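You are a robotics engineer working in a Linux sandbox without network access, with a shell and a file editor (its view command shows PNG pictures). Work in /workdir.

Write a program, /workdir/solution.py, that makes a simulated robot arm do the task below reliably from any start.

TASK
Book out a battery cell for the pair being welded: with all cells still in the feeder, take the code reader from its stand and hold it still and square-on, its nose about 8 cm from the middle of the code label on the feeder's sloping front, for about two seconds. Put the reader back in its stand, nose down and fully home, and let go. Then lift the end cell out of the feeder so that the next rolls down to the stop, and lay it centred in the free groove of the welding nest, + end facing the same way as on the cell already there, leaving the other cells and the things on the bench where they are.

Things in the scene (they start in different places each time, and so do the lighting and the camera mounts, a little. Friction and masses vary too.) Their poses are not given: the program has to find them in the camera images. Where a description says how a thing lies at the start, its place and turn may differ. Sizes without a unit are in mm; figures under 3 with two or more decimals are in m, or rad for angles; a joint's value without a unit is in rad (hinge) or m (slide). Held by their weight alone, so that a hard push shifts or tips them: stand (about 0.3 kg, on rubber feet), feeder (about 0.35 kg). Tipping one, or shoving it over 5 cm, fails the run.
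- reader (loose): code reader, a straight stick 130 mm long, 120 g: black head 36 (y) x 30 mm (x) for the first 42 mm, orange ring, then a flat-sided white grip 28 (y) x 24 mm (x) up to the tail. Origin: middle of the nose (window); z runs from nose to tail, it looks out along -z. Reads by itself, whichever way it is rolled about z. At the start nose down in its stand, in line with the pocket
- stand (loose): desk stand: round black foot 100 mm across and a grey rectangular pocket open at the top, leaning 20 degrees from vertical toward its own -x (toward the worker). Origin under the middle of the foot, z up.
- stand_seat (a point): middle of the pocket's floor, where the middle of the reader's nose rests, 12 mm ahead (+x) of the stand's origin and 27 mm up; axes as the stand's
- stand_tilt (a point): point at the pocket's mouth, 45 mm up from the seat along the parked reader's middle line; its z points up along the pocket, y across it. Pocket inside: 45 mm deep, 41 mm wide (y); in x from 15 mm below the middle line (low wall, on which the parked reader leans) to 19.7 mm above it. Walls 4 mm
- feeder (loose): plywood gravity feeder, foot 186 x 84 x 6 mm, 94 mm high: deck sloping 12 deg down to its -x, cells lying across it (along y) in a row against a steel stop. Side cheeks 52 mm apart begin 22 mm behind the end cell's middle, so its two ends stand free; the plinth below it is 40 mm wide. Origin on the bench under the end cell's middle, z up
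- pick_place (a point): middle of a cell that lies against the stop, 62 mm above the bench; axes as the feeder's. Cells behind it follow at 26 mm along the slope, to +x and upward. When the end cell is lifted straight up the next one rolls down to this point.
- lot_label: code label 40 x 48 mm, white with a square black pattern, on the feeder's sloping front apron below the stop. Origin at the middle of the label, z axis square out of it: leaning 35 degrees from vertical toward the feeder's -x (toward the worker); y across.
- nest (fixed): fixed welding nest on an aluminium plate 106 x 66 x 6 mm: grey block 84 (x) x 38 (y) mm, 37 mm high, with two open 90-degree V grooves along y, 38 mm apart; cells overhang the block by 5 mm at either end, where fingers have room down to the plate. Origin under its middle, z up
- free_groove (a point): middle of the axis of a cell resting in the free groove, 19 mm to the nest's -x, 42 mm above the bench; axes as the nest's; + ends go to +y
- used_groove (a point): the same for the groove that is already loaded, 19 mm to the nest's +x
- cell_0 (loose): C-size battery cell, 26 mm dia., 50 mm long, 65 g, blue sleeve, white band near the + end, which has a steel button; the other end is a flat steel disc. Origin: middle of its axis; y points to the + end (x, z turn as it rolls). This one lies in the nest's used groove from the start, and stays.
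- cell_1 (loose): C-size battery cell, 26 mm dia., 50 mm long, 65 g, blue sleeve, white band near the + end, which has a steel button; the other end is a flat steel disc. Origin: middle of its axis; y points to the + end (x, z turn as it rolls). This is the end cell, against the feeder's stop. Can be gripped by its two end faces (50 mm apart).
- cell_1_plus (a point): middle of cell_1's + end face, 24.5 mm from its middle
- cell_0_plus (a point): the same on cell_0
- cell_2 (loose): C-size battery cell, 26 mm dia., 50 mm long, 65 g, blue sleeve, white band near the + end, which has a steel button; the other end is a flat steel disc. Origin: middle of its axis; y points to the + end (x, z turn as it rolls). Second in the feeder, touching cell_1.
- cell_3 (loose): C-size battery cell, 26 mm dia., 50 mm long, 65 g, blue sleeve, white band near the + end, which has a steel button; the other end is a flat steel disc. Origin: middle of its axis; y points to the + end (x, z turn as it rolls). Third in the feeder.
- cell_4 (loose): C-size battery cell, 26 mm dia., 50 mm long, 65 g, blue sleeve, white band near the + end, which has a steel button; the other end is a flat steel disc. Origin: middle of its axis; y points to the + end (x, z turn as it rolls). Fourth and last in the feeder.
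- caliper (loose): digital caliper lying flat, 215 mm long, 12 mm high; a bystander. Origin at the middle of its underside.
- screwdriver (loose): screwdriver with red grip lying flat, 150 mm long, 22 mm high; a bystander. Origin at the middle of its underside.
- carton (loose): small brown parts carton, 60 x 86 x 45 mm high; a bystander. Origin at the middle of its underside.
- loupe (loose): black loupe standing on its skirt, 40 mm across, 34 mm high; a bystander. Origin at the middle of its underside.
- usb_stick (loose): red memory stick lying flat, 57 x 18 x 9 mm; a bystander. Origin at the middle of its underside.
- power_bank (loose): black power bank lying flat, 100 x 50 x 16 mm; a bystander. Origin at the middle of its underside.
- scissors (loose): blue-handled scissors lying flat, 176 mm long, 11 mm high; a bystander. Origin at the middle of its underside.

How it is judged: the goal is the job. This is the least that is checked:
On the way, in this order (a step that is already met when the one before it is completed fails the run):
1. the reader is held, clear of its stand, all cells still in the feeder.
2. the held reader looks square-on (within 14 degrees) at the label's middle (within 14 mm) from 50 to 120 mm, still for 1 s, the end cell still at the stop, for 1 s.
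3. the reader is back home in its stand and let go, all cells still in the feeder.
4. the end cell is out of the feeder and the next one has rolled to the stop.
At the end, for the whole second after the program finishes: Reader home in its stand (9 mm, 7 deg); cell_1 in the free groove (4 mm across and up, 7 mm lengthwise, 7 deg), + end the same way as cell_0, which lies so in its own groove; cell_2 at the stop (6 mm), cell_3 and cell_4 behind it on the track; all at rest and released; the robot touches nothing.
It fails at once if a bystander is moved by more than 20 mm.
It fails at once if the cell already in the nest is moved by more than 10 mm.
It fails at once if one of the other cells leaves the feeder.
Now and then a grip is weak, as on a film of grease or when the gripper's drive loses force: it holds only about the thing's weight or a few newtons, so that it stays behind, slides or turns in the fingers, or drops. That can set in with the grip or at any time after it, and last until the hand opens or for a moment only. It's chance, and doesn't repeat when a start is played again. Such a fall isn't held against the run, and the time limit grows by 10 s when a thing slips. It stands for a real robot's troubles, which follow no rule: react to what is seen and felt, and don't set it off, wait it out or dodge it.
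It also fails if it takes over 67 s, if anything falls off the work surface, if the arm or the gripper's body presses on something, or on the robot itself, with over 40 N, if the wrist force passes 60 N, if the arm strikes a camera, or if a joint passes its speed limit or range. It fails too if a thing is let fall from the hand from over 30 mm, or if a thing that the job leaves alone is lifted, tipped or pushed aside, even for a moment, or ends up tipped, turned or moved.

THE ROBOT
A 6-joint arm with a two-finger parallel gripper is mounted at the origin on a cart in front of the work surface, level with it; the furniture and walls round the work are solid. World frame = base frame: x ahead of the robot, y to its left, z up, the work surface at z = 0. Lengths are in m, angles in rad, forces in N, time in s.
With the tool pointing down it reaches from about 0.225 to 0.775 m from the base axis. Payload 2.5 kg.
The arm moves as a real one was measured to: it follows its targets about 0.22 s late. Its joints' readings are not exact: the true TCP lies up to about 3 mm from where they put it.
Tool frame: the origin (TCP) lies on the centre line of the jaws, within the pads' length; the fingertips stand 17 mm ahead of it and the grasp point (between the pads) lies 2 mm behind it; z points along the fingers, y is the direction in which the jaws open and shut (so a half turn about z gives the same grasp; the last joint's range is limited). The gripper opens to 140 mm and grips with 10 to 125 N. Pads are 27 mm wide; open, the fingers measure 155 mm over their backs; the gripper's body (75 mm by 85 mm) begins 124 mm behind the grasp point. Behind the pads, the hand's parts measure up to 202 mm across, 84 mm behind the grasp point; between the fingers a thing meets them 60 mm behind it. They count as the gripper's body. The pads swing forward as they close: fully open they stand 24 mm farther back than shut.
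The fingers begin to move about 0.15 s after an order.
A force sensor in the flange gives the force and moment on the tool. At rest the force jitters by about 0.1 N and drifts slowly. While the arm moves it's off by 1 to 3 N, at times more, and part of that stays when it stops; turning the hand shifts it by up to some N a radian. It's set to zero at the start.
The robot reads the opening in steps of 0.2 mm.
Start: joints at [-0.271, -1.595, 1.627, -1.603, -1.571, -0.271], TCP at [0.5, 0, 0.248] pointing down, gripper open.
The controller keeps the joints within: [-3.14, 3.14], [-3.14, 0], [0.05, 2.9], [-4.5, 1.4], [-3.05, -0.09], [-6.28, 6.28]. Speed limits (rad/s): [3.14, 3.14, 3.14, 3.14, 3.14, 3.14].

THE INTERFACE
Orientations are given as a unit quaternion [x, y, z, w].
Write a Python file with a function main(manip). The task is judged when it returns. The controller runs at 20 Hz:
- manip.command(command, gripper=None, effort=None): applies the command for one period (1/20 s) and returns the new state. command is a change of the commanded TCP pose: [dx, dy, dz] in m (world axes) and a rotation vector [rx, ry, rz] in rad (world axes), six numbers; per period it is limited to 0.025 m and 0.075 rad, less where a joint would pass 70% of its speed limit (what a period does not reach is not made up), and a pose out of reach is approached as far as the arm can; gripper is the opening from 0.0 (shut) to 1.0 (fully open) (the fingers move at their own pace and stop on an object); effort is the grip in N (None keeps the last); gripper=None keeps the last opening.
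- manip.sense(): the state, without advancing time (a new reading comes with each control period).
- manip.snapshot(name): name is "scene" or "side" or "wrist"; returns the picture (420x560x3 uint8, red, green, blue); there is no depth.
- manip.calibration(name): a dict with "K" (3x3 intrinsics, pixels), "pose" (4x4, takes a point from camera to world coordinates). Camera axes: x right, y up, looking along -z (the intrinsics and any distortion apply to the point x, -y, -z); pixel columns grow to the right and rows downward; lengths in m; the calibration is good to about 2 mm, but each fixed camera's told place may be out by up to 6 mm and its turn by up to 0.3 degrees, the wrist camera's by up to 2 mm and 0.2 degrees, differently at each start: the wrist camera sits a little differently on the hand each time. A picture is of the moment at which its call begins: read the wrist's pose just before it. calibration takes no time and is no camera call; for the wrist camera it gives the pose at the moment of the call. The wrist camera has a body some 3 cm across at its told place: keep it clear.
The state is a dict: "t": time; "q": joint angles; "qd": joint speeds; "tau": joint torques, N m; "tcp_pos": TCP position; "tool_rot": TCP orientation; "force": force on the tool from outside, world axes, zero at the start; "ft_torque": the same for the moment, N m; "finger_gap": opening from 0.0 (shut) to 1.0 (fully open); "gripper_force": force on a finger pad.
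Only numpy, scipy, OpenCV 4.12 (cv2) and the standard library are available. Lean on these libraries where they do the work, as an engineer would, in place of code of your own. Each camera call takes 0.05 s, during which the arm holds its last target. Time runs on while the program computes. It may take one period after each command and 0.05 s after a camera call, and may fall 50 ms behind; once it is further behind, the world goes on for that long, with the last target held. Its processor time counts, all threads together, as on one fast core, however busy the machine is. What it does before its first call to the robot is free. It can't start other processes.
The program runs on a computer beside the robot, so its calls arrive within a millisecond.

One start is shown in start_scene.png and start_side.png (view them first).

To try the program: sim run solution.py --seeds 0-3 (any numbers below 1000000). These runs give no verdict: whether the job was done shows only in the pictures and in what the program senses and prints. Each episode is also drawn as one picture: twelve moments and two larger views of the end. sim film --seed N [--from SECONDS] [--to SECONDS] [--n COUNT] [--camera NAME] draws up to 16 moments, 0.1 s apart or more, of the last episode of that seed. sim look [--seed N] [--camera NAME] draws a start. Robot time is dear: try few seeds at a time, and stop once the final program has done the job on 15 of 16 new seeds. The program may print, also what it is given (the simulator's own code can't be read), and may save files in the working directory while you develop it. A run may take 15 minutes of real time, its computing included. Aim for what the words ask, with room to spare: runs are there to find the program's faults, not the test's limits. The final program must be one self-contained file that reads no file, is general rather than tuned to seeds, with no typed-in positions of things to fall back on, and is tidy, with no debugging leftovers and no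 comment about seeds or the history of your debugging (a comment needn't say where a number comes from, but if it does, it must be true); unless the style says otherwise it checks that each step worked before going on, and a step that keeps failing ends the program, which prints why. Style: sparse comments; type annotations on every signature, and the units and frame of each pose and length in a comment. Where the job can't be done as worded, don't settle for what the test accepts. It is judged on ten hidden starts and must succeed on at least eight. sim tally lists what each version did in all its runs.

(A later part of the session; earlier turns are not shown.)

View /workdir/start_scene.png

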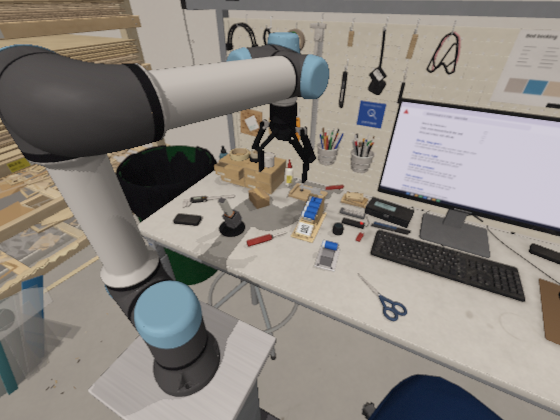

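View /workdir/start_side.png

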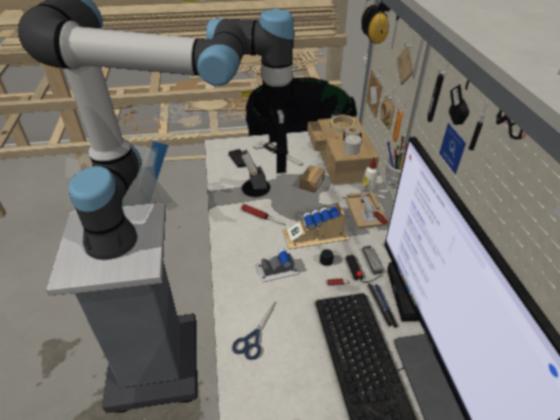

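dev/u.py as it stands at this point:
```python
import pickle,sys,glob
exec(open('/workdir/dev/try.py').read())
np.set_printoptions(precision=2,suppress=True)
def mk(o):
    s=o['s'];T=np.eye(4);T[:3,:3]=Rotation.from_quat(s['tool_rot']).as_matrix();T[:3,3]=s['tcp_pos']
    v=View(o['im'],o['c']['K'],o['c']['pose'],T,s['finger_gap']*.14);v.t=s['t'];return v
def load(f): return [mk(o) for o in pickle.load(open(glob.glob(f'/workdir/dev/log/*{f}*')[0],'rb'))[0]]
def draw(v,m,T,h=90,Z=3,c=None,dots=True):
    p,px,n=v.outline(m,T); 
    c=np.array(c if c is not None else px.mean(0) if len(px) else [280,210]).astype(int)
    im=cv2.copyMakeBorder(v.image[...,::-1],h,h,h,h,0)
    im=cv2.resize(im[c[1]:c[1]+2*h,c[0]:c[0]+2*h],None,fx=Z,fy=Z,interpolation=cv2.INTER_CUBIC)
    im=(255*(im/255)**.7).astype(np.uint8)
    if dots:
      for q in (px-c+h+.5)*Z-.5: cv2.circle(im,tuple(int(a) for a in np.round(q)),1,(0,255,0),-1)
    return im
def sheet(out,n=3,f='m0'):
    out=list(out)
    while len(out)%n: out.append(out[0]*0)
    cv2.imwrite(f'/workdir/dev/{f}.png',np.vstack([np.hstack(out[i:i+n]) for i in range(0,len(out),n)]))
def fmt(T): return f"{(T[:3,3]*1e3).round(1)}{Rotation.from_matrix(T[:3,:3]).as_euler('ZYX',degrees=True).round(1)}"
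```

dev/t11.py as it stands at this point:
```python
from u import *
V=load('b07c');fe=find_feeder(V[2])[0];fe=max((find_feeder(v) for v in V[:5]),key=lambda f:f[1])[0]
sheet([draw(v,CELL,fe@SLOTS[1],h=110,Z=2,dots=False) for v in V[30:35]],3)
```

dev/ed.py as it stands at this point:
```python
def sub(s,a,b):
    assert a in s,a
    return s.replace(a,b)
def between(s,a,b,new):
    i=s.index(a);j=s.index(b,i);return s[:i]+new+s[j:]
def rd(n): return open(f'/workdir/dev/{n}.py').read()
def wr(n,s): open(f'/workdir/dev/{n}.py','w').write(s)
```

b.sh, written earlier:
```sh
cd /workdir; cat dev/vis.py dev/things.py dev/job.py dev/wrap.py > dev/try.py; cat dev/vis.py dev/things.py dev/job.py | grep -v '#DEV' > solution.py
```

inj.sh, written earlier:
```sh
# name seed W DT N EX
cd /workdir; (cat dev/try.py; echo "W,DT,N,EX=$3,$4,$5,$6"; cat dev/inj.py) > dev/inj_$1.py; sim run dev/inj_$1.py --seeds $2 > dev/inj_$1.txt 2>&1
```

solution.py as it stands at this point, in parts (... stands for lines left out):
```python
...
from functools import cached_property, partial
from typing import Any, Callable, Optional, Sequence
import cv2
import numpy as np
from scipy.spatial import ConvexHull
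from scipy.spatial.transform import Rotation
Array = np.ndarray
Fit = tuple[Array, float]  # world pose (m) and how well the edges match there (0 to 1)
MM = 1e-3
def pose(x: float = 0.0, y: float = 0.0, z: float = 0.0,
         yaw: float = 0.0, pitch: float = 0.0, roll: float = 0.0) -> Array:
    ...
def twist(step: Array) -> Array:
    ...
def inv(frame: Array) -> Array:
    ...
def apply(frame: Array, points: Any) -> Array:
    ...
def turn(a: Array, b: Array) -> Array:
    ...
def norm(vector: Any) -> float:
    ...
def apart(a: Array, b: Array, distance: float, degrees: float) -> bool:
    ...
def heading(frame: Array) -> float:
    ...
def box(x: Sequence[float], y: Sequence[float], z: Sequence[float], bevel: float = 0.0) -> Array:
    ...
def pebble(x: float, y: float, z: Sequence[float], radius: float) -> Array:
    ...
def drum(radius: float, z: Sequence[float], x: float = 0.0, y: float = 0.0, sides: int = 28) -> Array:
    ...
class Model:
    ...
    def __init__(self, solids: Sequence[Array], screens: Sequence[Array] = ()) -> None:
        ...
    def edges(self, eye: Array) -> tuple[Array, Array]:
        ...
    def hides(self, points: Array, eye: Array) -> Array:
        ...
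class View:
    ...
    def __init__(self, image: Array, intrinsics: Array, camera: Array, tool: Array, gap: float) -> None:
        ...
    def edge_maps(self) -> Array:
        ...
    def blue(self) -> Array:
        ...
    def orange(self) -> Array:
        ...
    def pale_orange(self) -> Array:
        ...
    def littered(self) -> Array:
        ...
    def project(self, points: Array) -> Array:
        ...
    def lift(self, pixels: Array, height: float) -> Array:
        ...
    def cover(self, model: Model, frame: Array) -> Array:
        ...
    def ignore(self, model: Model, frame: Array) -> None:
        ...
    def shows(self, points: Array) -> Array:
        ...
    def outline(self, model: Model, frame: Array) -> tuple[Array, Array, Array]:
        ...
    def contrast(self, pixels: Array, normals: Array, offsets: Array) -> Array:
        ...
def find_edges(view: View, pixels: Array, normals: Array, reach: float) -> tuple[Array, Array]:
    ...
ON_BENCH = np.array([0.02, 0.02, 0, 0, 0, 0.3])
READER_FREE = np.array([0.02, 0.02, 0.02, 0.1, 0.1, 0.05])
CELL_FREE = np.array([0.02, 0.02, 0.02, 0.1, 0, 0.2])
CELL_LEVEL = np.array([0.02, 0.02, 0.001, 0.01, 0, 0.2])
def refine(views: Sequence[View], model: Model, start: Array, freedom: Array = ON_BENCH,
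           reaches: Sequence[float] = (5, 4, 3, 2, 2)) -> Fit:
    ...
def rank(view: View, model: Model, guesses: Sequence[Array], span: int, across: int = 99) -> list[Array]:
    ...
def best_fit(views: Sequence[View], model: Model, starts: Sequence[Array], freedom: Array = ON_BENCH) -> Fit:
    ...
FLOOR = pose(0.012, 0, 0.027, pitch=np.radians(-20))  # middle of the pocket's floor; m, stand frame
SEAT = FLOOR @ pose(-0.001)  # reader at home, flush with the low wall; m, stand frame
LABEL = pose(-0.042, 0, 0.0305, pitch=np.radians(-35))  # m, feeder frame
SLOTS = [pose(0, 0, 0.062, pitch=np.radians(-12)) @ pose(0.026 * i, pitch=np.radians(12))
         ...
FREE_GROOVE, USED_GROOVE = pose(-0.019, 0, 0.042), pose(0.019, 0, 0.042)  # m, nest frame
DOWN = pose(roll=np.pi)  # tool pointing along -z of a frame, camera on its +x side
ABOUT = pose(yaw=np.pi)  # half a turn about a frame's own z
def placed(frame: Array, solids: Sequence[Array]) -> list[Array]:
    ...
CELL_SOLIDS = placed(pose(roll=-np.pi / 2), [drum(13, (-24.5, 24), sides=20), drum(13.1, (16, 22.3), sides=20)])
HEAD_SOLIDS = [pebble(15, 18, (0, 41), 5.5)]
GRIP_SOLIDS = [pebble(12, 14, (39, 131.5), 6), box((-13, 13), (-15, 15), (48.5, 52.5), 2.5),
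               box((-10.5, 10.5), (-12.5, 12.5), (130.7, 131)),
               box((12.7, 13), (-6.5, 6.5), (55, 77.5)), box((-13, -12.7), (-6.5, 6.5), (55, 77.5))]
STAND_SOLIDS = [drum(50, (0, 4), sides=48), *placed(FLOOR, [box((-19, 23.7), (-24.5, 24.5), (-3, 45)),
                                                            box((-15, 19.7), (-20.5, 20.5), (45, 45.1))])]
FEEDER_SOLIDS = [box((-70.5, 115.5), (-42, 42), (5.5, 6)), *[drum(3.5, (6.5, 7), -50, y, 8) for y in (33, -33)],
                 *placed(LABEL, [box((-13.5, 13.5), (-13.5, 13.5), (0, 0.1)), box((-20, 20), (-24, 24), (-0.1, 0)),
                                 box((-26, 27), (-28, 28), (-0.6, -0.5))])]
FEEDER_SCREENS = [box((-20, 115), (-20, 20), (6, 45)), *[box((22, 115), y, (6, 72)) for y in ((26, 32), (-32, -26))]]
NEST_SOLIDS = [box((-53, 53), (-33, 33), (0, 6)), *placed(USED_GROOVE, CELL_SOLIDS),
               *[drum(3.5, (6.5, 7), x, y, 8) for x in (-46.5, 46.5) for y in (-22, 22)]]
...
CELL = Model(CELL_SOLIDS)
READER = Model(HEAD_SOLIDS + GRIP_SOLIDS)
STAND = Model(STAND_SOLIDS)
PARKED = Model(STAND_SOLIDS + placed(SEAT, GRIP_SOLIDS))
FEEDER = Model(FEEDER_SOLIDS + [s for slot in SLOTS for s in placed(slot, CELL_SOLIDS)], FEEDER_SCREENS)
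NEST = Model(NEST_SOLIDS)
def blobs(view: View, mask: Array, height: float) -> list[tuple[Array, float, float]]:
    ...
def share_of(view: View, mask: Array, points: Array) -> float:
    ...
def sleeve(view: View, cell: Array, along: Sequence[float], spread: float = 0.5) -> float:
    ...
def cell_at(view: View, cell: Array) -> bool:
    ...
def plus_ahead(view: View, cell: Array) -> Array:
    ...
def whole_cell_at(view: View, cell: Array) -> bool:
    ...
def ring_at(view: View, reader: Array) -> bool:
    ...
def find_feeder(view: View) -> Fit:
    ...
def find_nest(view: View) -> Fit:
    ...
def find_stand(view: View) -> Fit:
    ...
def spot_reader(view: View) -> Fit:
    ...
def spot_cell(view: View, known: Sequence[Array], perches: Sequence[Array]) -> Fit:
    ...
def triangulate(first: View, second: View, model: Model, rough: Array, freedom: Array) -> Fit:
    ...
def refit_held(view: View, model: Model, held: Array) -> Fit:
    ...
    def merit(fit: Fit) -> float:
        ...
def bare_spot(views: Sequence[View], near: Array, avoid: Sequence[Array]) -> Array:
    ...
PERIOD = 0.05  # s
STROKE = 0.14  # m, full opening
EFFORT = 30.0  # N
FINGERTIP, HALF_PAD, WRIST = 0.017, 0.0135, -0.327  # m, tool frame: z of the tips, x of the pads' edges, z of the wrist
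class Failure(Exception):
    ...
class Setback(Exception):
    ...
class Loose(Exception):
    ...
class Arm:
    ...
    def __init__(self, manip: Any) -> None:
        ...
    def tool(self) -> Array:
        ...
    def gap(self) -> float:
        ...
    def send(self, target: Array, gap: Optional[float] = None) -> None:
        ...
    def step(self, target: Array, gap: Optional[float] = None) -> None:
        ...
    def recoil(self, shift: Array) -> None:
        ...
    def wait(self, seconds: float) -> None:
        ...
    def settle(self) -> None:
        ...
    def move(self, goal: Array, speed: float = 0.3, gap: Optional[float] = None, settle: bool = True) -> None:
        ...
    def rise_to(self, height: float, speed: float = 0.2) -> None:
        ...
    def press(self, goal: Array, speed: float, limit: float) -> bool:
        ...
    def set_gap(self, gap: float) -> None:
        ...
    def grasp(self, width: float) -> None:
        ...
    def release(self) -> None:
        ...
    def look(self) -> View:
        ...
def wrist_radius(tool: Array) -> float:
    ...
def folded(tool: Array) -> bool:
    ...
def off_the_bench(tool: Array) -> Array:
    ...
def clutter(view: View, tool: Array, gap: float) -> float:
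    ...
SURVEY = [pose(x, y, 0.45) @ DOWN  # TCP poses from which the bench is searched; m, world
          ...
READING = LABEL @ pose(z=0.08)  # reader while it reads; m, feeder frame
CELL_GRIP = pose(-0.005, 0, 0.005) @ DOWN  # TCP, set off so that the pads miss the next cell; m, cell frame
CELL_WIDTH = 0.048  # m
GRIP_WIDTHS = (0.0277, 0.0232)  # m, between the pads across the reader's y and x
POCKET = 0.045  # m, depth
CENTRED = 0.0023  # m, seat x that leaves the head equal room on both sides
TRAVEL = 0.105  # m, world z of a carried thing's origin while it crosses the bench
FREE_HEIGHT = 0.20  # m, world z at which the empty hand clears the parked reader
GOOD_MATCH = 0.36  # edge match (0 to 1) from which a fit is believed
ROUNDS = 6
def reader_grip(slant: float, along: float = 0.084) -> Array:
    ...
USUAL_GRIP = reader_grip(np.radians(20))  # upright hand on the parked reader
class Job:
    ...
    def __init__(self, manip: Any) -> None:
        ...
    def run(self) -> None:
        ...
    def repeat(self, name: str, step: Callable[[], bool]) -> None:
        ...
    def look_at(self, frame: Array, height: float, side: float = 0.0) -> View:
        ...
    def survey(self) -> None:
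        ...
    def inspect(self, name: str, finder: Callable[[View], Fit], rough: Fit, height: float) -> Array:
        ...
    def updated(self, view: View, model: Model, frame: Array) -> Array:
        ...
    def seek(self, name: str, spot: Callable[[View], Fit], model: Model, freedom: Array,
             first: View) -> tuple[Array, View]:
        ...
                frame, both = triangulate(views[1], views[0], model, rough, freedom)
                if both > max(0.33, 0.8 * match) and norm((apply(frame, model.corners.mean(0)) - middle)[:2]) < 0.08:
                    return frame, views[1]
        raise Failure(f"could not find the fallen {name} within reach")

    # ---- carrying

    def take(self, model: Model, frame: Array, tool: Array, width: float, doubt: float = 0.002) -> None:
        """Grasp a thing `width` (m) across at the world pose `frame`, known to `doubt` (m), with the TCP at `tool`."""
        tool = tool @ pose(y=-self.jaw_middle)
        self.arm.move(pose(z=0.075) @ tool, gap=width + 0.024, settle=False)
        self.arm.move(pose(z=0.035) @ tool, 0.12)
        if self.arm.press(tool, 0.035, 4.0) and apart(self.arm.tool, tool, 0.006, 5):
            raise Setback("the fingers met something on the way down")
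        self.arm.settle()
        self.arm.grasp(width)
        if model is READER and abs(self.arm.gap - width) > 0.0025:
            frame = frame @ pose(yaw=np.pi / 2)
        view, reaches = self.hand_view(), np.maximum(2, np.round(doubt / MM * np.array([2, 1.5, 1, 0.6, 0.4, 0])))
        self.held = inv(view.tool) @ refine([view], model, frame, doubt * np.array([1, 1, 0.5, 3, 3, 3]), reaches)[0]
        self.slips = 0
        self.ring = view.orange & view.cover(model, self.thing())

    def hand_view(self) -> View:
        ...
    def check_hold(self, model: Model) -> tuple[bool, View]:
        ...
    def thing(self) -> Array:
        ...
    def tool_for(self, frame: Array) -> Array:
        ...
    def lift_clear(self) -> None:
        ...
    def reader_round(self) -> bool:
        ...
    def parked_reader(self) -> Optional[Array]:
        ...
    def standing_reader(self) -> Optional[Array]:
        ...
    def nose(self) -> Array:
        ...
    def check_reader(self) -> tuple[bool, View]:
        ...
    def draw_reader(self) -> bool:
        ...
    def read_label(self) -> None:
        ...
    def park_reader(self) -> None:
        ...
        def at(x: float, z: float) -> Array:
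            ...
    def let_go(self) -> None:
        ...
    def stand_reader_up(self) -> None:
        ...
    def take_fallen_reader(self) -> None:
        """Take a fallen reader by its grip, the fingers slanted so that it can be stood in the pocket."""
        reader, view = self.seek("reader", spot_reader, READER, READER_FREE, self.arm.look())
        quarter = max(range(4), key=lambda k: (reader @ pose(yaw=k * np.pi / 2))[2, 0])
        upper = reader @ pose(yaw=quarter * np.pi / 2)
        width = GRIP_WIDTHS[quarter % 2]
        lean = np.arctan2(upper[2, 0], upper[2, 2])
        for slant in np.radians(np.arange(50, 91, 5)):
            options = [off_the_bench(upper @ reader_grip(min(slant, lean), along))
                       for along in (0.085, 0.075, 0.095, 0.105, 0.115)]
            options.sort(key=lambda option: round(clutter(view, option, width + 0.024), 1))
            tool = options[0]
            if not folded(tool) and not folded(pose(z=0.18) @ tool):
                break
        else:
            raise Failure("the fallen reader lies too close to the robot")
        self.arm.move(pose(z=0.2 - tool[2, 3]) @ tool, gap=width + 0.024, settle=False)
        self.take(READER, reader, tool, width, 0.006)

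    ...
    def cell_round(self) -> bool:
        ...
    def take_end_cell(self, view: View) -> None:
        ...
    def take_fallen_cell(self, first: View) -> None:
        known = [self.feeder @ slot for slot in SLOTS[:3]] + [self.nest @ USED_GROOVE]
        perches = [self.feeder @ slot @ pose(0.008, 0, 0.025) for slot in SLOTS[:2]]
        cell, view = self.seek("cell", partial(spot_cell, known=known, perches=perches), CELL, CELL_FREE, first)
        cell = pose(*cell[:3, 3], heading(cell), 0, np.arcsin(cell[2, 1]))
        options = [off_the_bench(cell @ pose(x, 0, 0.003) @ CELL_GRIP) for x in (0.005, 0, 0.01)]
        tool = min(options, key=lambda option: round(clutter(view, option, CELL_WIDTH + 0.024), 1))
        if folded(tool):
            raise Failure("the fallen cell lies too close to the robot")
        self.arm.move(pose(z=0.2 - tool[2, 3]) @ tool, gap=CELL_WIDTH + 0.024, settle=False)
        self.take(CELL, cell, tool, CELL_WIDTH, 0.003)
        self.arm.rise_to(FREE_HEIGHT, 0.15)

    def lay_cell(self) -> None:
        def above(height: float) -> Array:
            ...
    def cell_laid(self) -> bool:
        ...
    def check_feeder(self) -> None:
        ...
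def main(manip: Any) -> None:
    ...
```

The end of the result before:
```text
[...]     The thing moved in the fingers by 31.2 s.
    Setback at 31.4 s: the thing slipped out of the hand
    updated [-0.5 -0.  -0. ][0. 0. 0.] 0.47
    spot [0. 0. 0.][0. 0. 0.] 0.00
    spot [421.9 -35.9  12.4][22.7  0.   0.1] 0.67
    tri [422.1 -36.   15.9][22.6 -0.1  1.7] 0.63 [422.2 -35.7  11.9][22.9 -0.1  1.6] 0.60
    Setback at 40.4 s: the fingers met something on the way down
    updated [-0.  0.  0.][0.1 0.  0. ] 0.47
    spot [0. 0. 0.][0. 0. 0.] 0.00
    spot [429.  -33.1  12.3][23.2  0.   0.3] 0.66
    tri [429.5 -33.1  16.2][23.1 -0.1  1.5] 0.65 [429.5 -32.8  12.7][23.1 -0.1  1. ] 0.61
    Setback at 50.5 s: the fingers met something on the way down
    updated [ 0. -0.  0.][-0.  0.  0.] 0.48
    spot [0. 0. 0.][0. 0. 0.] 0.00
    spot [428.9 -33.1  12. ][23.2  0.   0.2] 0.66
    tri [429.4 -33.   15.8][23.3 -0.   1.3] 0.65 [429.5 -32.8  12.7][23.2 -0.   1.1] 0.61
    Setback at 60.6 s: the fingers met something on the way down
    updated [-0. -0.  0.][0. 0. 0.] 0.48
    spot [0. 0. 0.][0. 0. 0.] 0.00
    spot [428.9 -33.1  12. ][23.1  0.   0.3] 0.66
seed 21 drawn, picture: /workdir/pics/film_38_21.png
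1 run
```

```bash
cd /workdir; cat > dev/t11.py <<'E'
from u import *
V=load('73af')
c=pose(.4222,-.0357,.012,np.radians(22.9))
sheet([draw(v,CELL,c,h=150,Z=2,dots=False) for v in V if 34<v.t<47][:6],3)
print([round(v.t,1) for v in V if 34<v.t<47])
import pickle
L=pickle.load(open(glob.glob('dev/log/*73af*')[0],'rb'))
for s in L[1]:
    if isinstance(s,dict) and 37.5<s['t']<41: print(round(s['t'],2),(np.array(s['tcp_pos'])*1e3).round(1),np.array(s['force']).round(1),round(s['finger_gap']*140,1))
E
python3 dev/t11.py; cat dev/wrap.py
```

View /workdir/dev/m0.png

```text
[34.7, 36.3, 37.3, 43.0, 44.8, 46.4]
37.61 [ 388.2 -107.1  210. ] [-0.4  0.3  0.4] 110.0
37.66 [ 388.3 -106.9  210. ] [-0.1  0.3  0.1] 110.0
37.71 [ 388.7 -106.3  209.9] [-0.1  0.1  0.2] 110.0
37.76 [ 389.7 -104.5  209.6] [-0.6 -0.9  0.3] 100.1
37.81 [ 391.6 -101.   209.1] [-0.8 -1.2  0.1] 87.7
37.86 [394.6 -95.7 208.4] [ 0.2 -1.7  0.2] 75.2
37.91 [398.5 -88.7 207.5] [ 0.1 -1.5  0.9] 72.1
37.96 [403.  -80.4 206.4] [-1.   0.4  0.4] 72.1
38.01 [407.8 -71.6 205.2] [-0.3 -0.3  1.1] 72.1
38.06 [412.5 -62.8 204. ] [ 0.1  1.4 -0.1] 72.1
38.11 [416.6 -54.9 202.9] [ 0.4  1.5 -0.9] 72.1
38.16 [419.9 -48.6 201.7] [ 0.7  0.9 -0.3] 72.1
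38.21 [422.4 -43.9 199.2] [0.2 0.5 1. ] 72.1
38.26 [424.3 -40.6 193.8] [0.2 1.2 3.1] 72.1
38.31 [425.8 -38.4 184.3] [0.2 0.7 2.4] 72.1
38.36 [426.9 -36.9 171. ] [1.6 0.8 2. ] 72.1
38.41 [427.5 -35.8 155.4] [0.2 0.8 1.1] 72.1
38.46 [427.6 -35.  139.8] [ 0.1  0.8 -1.7] 72.1
38.51 [427.4 -34.2 126.5] [-0.3  0.9 -1.8] 72.1
38.56 [427.2 -33.6 116. ] [-0.1  1.2 -0.2] 72.1
38.61 [427.1 -33.3 107.2] [0.3 0.1 0.5] 72.1
38.66 [427.  -33.1  99.1] [0.4 0.9 0.4] 72.1
38.71 [427.  -32.9  90.9] [-0.2 -0.   0.7] 72.1
38.76 [426.9 -32.8  83. ] [-0.3  0.8 -0.4] 72.1
38.81 [426.7 -32.7  75.7] [ 0.4  0.8 -0.3] 72.1
38.86 [426.5 -32.6  69.8] [ 0.4  0.5 -0.5] 72.1
38.91 [426.3 -32.5  65.5] [-0.3  0.1 -0.3] 72.1
38.96 [426.3 -32.4  62.5] [-0.4  0.7 -0. ] 72.1
39.01 [426.2 -32.4  60.5] [ 0.   1.5 -0.1] 72.1
39.06 [426.3 -32.4  59.2] [-0.4  1.1  0. ] 72.1
39.11 [426.2 -32.4  58.3] [0.1 0.9 0.2] 72.1
39.16 [426.2 -32.4  57.7] [-0.1  0.4  0.5] 72.1
39.21 [426.2 -32.4  57.4] [-0.1  0.3  0.5] 72.1
39.26 [426.2 -32.4  57.1] [0.5 0.6 0.7] 72.1
39.31 [426.2 -32.4  56.9] [-0.   0.5  0.8] 72.1
39.36 [426.2 -32.4  56.4] [-0.1  0.2  0.3] 72.1
39.41 [426.3 -32.4  55.6] [-0.3  0.2  0.3] 72.1
39.46 [426.3 -32.4  54.5] [-0.4  0.6  0.4] 72.1
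39.51 [426.2 -32.4  53.2] [-0.1  0.6 -0.2] 72.1
39.56 [426.2 -32.4  51.8] [-0.6  0.6  0.8] 72.1
39.61 [426.2 -32.4  50.3] [-0.1  0.8  0.4] 72.1
39.66 [426.2 -32.4  48.7] [0.  0.4 0.8] 72.1
39.71 [426.2 -32.4  47.1] [-0.2  1.1  0.7] 72.1
39.76 [426.2 -32.4  45.5] [-0.   0.9  1. ] 72.1
39.81 [426.2 -32.4  43.9] [-0.5  1.4  0.8] 72.1
39.86 [426.2 -32.4  42.2] [0.1 0.8 0.4] 72.1
39.91 [426.2 -32.4  40.6] [-0.3  0.6  0.4] 72.1
39.96 [426.2 -32.4  38.9] [-0.   0.6  0.6] 72.1
40.01 [426.2 -32.4  37.2] [0.3 0.1 0.5] 72.1
40.06 [426.2 -32.4  35.6] [0.1 0.4 0.6] 72.1
40.11 [426.3 -32.4  33.9] [-2.3  0.9 18.8] 72.1
40.16 [427.4 -32.9  33.4] [-6.6 -2.9 52.2] 72.1
40.21 [428.4 -33.5  33.5] [-4.  -4.4 53.7] 72.1
40.26 [428.3 -33.6  33.7] [-4.1 -3.1 39.5] 72.1
40.31 [427.8 -33.3  33.9] [-3.1 -2.  28.4] 72.1
40.36 [427.4 -33.   34.1] [-3.1 -1.1 20. ] 72.1
40.41 [427.  -32.8  34.1] [-2.7 -0.3 14. ] 72.1
40.46 [426.8 -32.7  34.2] [-2.3 -0.1 10.5] 72.1
40.51 [426.9 -32.8  34.2] [-2.   0.4  8.9] 72.1
40.56 [427.  -32.9  34.2] [-1.9  0.2  7.4] 72.1
40.61 [427.2 -33.   34.3] [-2.   0.1  7.1] 72.1
40.66 [427.3 -33.1  34.3] [-2.1  0.1  7.1] 72.1
40.71 [427.3 -33.1  34.3] [-1.4 -0.1  4.6] 72.1
40.76 [427.2 -33.   34.7] [-0.2  0.5 -0.4] 72.1
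40.81 [427.2 -33.   36.1] [-0.6  0.5 -0.7] 72.1
40.86 [427.1 -33.   39. ] [ 0.1  0.6 -0.6] 72.1
40.91 [427.2 -33.   43.7] [-1.   0.8 -0.9] 72.1
40.96 [427.3 -33.   50.3] [-0.1  0.7 -1.5] 72.1

import pickle,os,time as _t
_main=main
class _M:
    def __init__(s,m): s.m=m;s.out=[];s.log=[]
    def sense(s): return s.m.sense()
    def calibration(s,n): return s.m.calibration(n)
    def command(s,c,gripper=None,effort=None):
        r=s.m.command(c,gripper=gripper,effort=effort);s.log.append(r);return r
    def snapshot(s,n):
        st=s.m.sense();c=s.m.calibration(n);im=s.m.snapshot(n);s.out.append(dict(n=n,s=st,c=c,im=im));return im
def main(m):
    np.set_printoptions(precision=2,suppress=True)
    w=_M(m); f=f"dev/log/{int(_t.time())%100000}_{os.urandom(2).hex()}.pkl"; print(f)
    try: _main(w)
    finally: pickle.dump((w.out,w.log),open(f,'wb'))
def show(n,*fits,**k):
    print(n,*[f"{(T[:3,3]*1e3).round(1)}{Rotation.from_matrix(T[:3,:3]).as_euler('ZYX',degrees=True).round(1)} {m:.2f}" for T,m in fits],*[f"{a}={b:.1f}" for a,b in k.items()])
```

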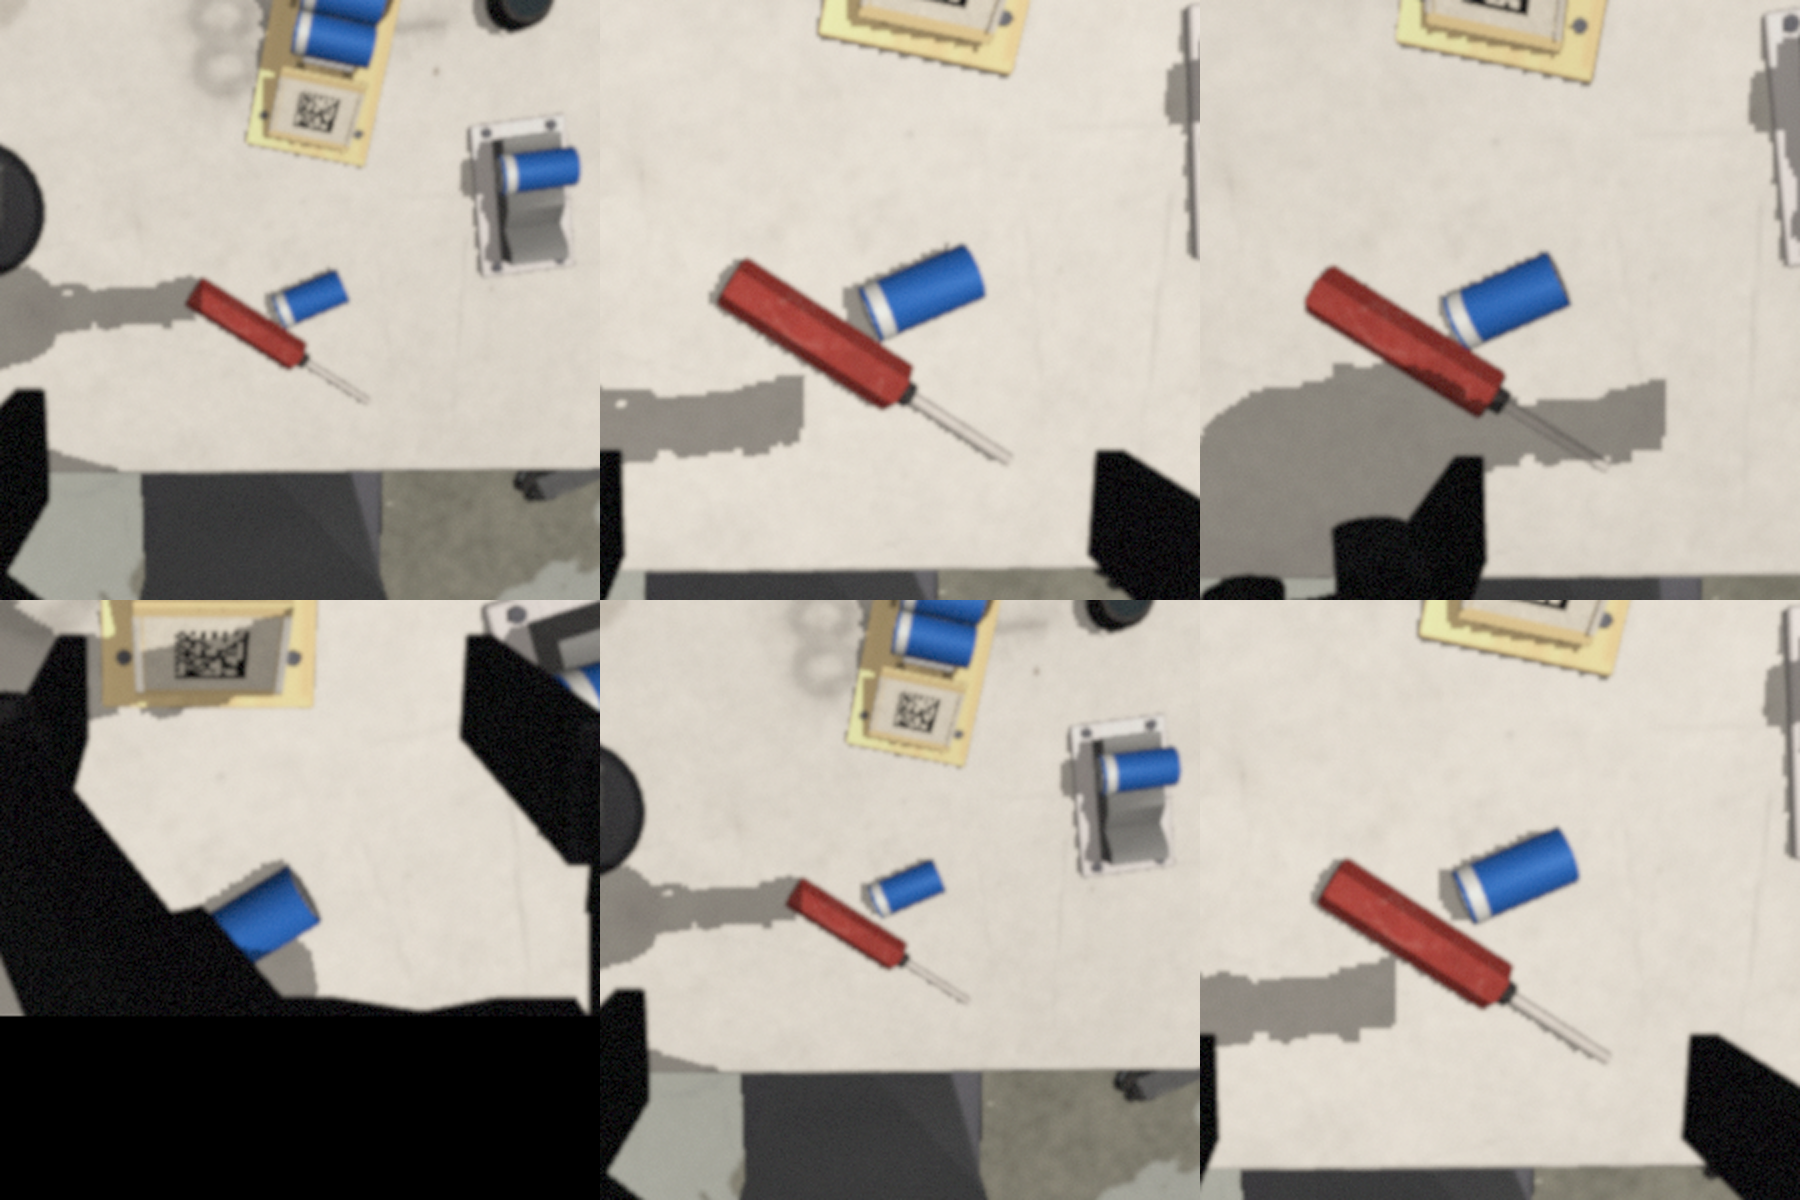

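```bash
cd /workdir/dev; python3 - <<'E'
from ed import *
s=rd('job')
s=sub(s,'''    def take(self, model: Model, frame: Array, tool: Array, width: float, doubt: float = 0.002) -> None:
        """Grasp a thing `width` (m) across at the world pose `frame`, known to `doubt` (m), with the TCP at `tool`."""
''','''    def take(self, model: Model, frame: Array, tool: Array, width: float,
             doubt: float = 0.002, speed: float = 0.035) -> None:
        """Grasp a thing `width` (m) across at the world pose `frame`, known to `doubt` (m).

        The TCP comes down to the world pose `tool` (m), feeling its way at `speed` (m/s).
        """
''')
s=sub(s,"if self.arm.press(tool, 0.035, 4.0) and","if self.arm.press(tool, speed, 4.0) and")
s=sub(s,"self.take(READER, reader, tool, width, 0.006)","self.take(READER, reader, tool, width, 0.006, 0.02)")
s=sub(s,"self.take(CELL, cell, tool, CELL_WIDTH, 0.003)","self.take(CELL, cell, tool, CELL_WIDTH, 0.003, 0.018)")
s=sub(s,"for x in (0.005, 0, 0.01)]","for x in (0.005, 0, 0.01, -0.004, 0.014)]")
wr('job',s)
E
sh b.sh; cd ..; awk 'length>120{print FILENAME": "FNR": "length}' solution.py; grep -n 'show(\|DEV\|seed' solution.py; python3 - <<'E'
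import ast
t=ast.parse(open('/workdir/solution.py').read())
names={n.id for n in ast.walk(t) if isinstance(n,ast.Name) and isinstance(n.ctx,ast.Load)}|{n.attr for n in ast.walk(t) if isinstance(n,ast.Attribute) and isinstance(n.ctx,ast.Load)}
for n in ast.walk(t):
    if isinstance(n,ast.FunctionDef):
        if n.returns is None or any(a.annotation is None and a.arg!='self' for a in n.args.args): print('unannot',n.name)
        if n.name not in names: print('unused',n.name)
    if isinstance(n,ast.Name) and isinstance(n.ctx,ast.Store) and n.id not in names: print('unused',n.id)
E
sh dev/inj.sh E 17 47.6 1.4 12 6; cut -c1-200 dev/inj_E.txt | tail -22;  head -2 dev/inj_E.txt
```

```text
unused main
unused __init__
unused __init__
unused __init__
unused __init__
unused _
unused _
unused _
unused _
unused _
unused _
unused _
unused _
unused _
unused _
    updated [-0.4 -0.1  0. ][0.2 0.  0. ] 0.63
    parked [-0.4  0.1  0.3][-0.  0.  0.] 0.57
    updated [-0.9 -0.   0. ][-0.1  0.   0. ] 0.49
    take [4.7 0.9 5.1][ -0.  -0. 180.] 0.53 t=29.8 f=29.9
    near [6.1 0.7 2.2][ -0.  -0. 180.] 0.59
    INJECT 30.9667
    near [ 2.7  1.1 12.3][ -0.  -0. 180.] 0.32
    refit [13.   1.1 24.4][  0.  -0. 180.] 0.65 [12.9  1.1 24.7][  0.  -0. 180.] 0.64 [13.1  1.1 24. ][  0.  -0. 180.] 0.64 [14.6  1.1 17. ][  0.  -0. 180.] 0.62 [10.8  1.1 12.6][  0.  -0. 180.] 0.45
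    The thing moved in the fingers by 31.6 s.
    Setback at 31.9 s: the thing slipped out of the hand
    updated [-1.2 -0.1  0. ][0. 0. 0.] 0.41
    spot [559.7 -66.2  87.2][-2.7 -0.   0. ] 0.67
    tri [559.7 -66.3  87.1][-2.4  0.   0.1] 0.66 [559.7 -65.8  88.7][-2.8  0.   1.2] 0.64
    take [0.2 0.8 8.3][   0.   -0. -180.] 0.69 t=40.6 f=30.9
    near [-0.3  0.8  8.9][   0.   -0. -180.] 0.59
    updated [ 0.4 -0.1  0. ][-0.1  0.   0. ] 0.49
    laid [ 0.3 -0.1  2.2][ 0. -0. -0.] 0.00
    updated [-0.5  0.1  0. ][0.1 0.  0. ] 0.41
    final [0.  0.1 0.1][-0.2 -0.  -0. ] 0.00
    Done: label read, reader home, cell in the nest, next cell at the stop.
seed 17 drawn, picture: /workdir/pics/film_39_17.png
1 run
seed 17: ran (50.53 s, 1.27 s of it while the program computed)
  peaks (forces smoothed over 0.04 s; joint_speed as a share of its limit): {'wrist_N': 13.06, 'joint_speed': 0.35}
```

```bash
cd /workdir; md5sum solution.py; sim run solution.py --seeds 100-103
```

```text
93d5f2ceb5d060ece9b699e1cc453264  solution.py
seed 100: ran (39.49 s, 1.09 s of it while the program computed)
  peaks (forces smoothed over 0.04 s; joint_speed as a share of its limit): {'wrist_N': 11.97, 'joint_speed': 0.35}
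  printed:
    Done: label read, reader home, cell in the nest, next cell at the stop.
seed 101: ran (41.44 s, 0.94 s of it while the program computed)
  peaks (forces smoothed over 0.04 s; joint_speed as a share of its limit): {'wrist_N': 12.28, 'joint_speed': 0.35}
  printed:
    Done: label read, reader home, cell in the nest, next cell at the stop.
seed 102: ran (42.98 s, 0.92 s of it while the program computed)
  peaks (forces smoothed over 0.04 s; joint_speed as a share of its limit): {'wrist_N': 16.3, 'joint_speed': 0.42}
  printed:
    Done: label read, reader home, cell in the nest, next cell at the stop.
seed 103: ran (63.82 s, 0.92 s of it while the program computed)
  peaks (forces smoothed over 0.04 s; joint_speed as a share of its limit): {'wrist_N': 21.21, 'joint_speed': 0.35}
  printed:
    The thing moved in the fingers by 45.7 s.
    Setback at 47.2 s: the cell stayed behind in the feeder
    Done: label read, reader home, cell in the nest, next cell at the stop.
seed 100 drawn, picture: /workdir/pics/film_43_100.png
seed 101 drawn, picture: /workdir/pics/film_43_101.png
seed 102 drawn, picture: /workdir/pics/film_43_102.png
seed 103 drawn, picture: /workdir/pics/film_43_103.png
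4 run
```

View /workdir/pics/film_43_103.png

View /workdir/pics/film_43_100.png

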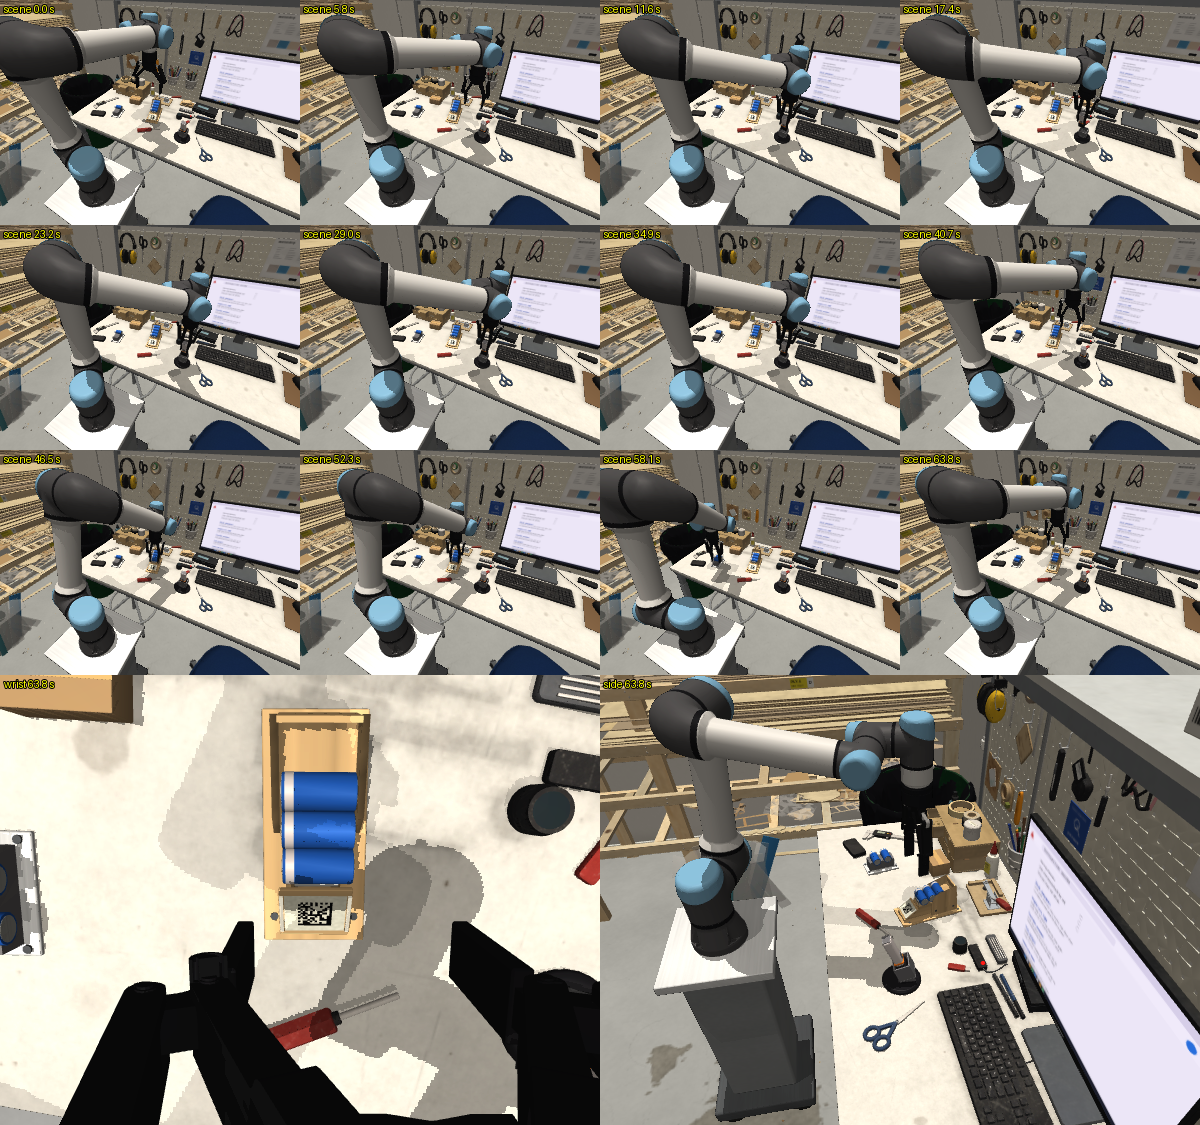

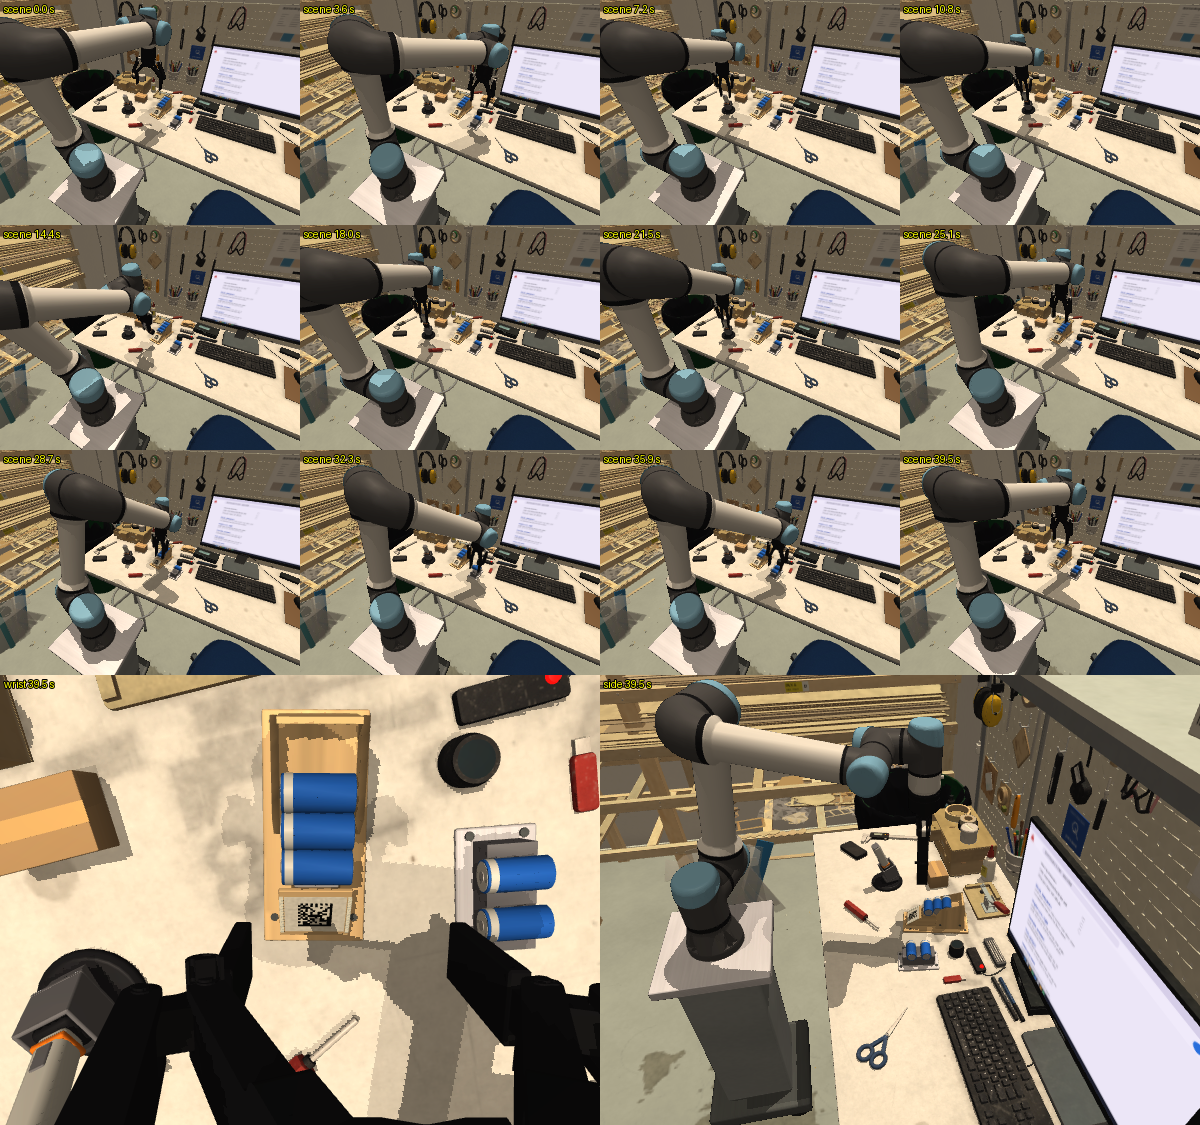

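```bash
cd /workdir; sim run dev/try.py --seeds 103 | cut -c1-220
```

```text
seed 103: stopped at 77.00 s: out of time (77.0 s, 0.75 s of it while the program computed)
  peaks (forces smoothed over 0.04 s; joint_speed as a share of its limit): {'wrist_N': 21.05, 'joint_speed': 0.35}
  printed:
    dev/log/22888_0607.pkl
    survey [488.2 245.2   0. ][10.7  0.   0. ] 0.45 [574.   -7.3  -0. ][11.8  0.   0. ] 0.55 [ 474.4 -249.     0. ][-5.1  0.   0. ] 0.63
    nest [491.  244.7   0. ][10.6  0.   0. ] 0.42
    feeder [575.9  -8.4   0. ][11.9  0.   0. ] 0.52
    stand [ 473.9 -248.9    0. ][-5.3  0.   0. ] 0.59
    updated [-0.1 -0.   0. ][0.3 0.  0. ] 0.55
    parked [-0.5 -0.1  0.1][-0.2  0.4 -0.1] 0.55
    take [28.8 -1.4 79. ][ -0.   19.9 179.9] 0.26 t=9.8 f=29.6
    updated [ 0.8  0.1 -0. ][0.1 0.  0. ] 0.57
    read [-0.8  0.  80.4][-0.1  0.  -0. ] 0.00 t=15.6
    updated [-0.  -0.6  0. ][0.4 0.  0. ] 0.57
    nose [ 2.3 -0.1 40.9][0. 0. 0.] 1.00
    nose [ 6.3 -0.1 40.9][0. 0. 0.] 1.00
    nose [-1.7 -0.1 41. ][0. 0. 0.] 1.00
    nose [10.6 -0.3 44.6][0. 0. 0.] 1.00
    nose [-5.7 -0.  45. ][0. 0. 0.] 1.00
    nose [ 2.4 -3.2 44.7][0. 0. 0.] 1.00
    nose [ 0.1  3.  -0. ][0. 0. 0.] 1.00
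    updated [-0.2  0.   0. ][-0.1  0.   0. ] 0.54
    parked [-0.4 -0.3  0.4][-0.1 -0.1 -0.1] 0.55
    updated [-0.6 -0.1 -0. ][-0.  0.  0.] 0.49
    take [ 5.1 -1.3  5.3][  -0.   -0. -180.] 0.31 t=44.9 f=30.0
    near [ 7.3 -0.3  0.2][  -0.   -0. -180.] 0.38
    refit [ 8.2 -0.  -3. ][  -0.   -0. -180.] 0.44 [ 8.2 -0.  -2.8][  -0.   -0. -180.] 0.44 [ 8.4 -0.1 -3.4][  -0.   -0. -180.] 0.44 [ 8.1  0.  -2.4][  -0.   -0. -180.] 0.44 [ 8.   0.  -2.1][  -0.   -0. -180.] 0.44
    The thing moved in the fingers by 45.5 s.
    Setback at 46.8 s: the cell stayed behind in the feeder
    updated [-0.2 -0.1  0. ][0. 0. 0.] 0.46
    take [3.9 0.3 5. ][  -0.1   -0.  -180. ] 0.35 t=51.8 f=31.1
    near [ 6.8  0.5 -3. ][  -0.1   -0.  -180. ] 0.51
    refit [5.  1.8 2.1][  -0.1   -0.  -180. ] 0.58 [5.2 1.8 1.7][  -0.1   -0.  -180. ] 0.58 [4.9 1.8 2.2][  -0.1   -0.  -180. ] 0.58 [5.2 1.8 1.4][  -0.1   -0.  -180. ] 0.57 [4.7 1.9 2.8][  -0.1   -0.  -180. ] 0.59
    The thing moved in the fingers by 52.4 s.
    Setback at 54.4 s: the cell stayed behind in the feeder
    updated [ 0.1 -0.   0. ][0. 0. 0.] 0.46
    take [5.1 0.2 5.2][  -0.   -0. -180.] 0.29 t=59.4 f=30.0
    near [6.7 1.2 1.6][  -0.   -0. -180.] 0.48
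    refit [6.  1.8 3.6][  -0.   -0. -180.] 0.58 [6.1 1.7 3.3][  -0.   -0. -180.] 0.58 [5.9 1.8 3.9][  -0.   -0. -180.] 0.59 [5.9 1.8 4. ][  -0.   -0. -180.] 0.59 [6.3 1.7 2.9][  -0.   -0. -180.] 0.58
    The thing moved in the fingers by 60.0 s.
    Setback at 61.8 s: the cell stayed behind in the feeder
    updated [-0.2  0.   0. ][-0.  0.  0.] 0.46
    take [ 5.1 -1.4  5.4][  -0.   -0. -180.] 0.30 t=66.8 f=29.9
    near [ 7.9  0.  -1.9][  -0.   -0. -180.] 0.45
    refit [ 8.2  0.  -3. ][  -0.   -0. -180.] 0.47 [ 8.1  0.1 -2.8][  -0.   -0. -180.] 0.47 [ 8.3  0.  -3.3][  -0.   -0. -180.] 0.47 [ 8.   0.1 -2.4][  -0.   -0. -180.] 0.48 [ 1.2 -0.2 17.4][  -0.   -0. -180.] 0.42
    The thing moved in the fingers by 67.5 s.
    Setback at 69.0 s: the cell stayed behind in the feeder
    updated [-0.1 -0.   0. ][0. 0. 0.] 0.48
    take [ 5.1 -1.8  5.1][  -0.   -0. -180.] 0.35 t=74.0 f=30.4
    near [ 7.3 -1.6 -0.3][  -0.   -0. -180.] 0.37
    refit [ 8.3 -0.3 -3.8][  -0.   -0. -180.] 0.43 [ 8.4 -0.3 -4.2][  -0.   -0. -180.] 0.42 [ 8.2 -0.2 -3.4][  -0.   -0. -180.] 0.44 [ 8.  -0.2 -2.8][  -0.   -0. -180.] 0.46 [ 7.2 -1.   0.1][  -0.   -0. -180.] 0.34
    The thing moved in the fingers by 74.7 s.
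    Setback at 76.3 s: the cell stayed behind in the feeder
seed 103 drawn, picture: /workdir/pics/film_44_103.png
1 run
```

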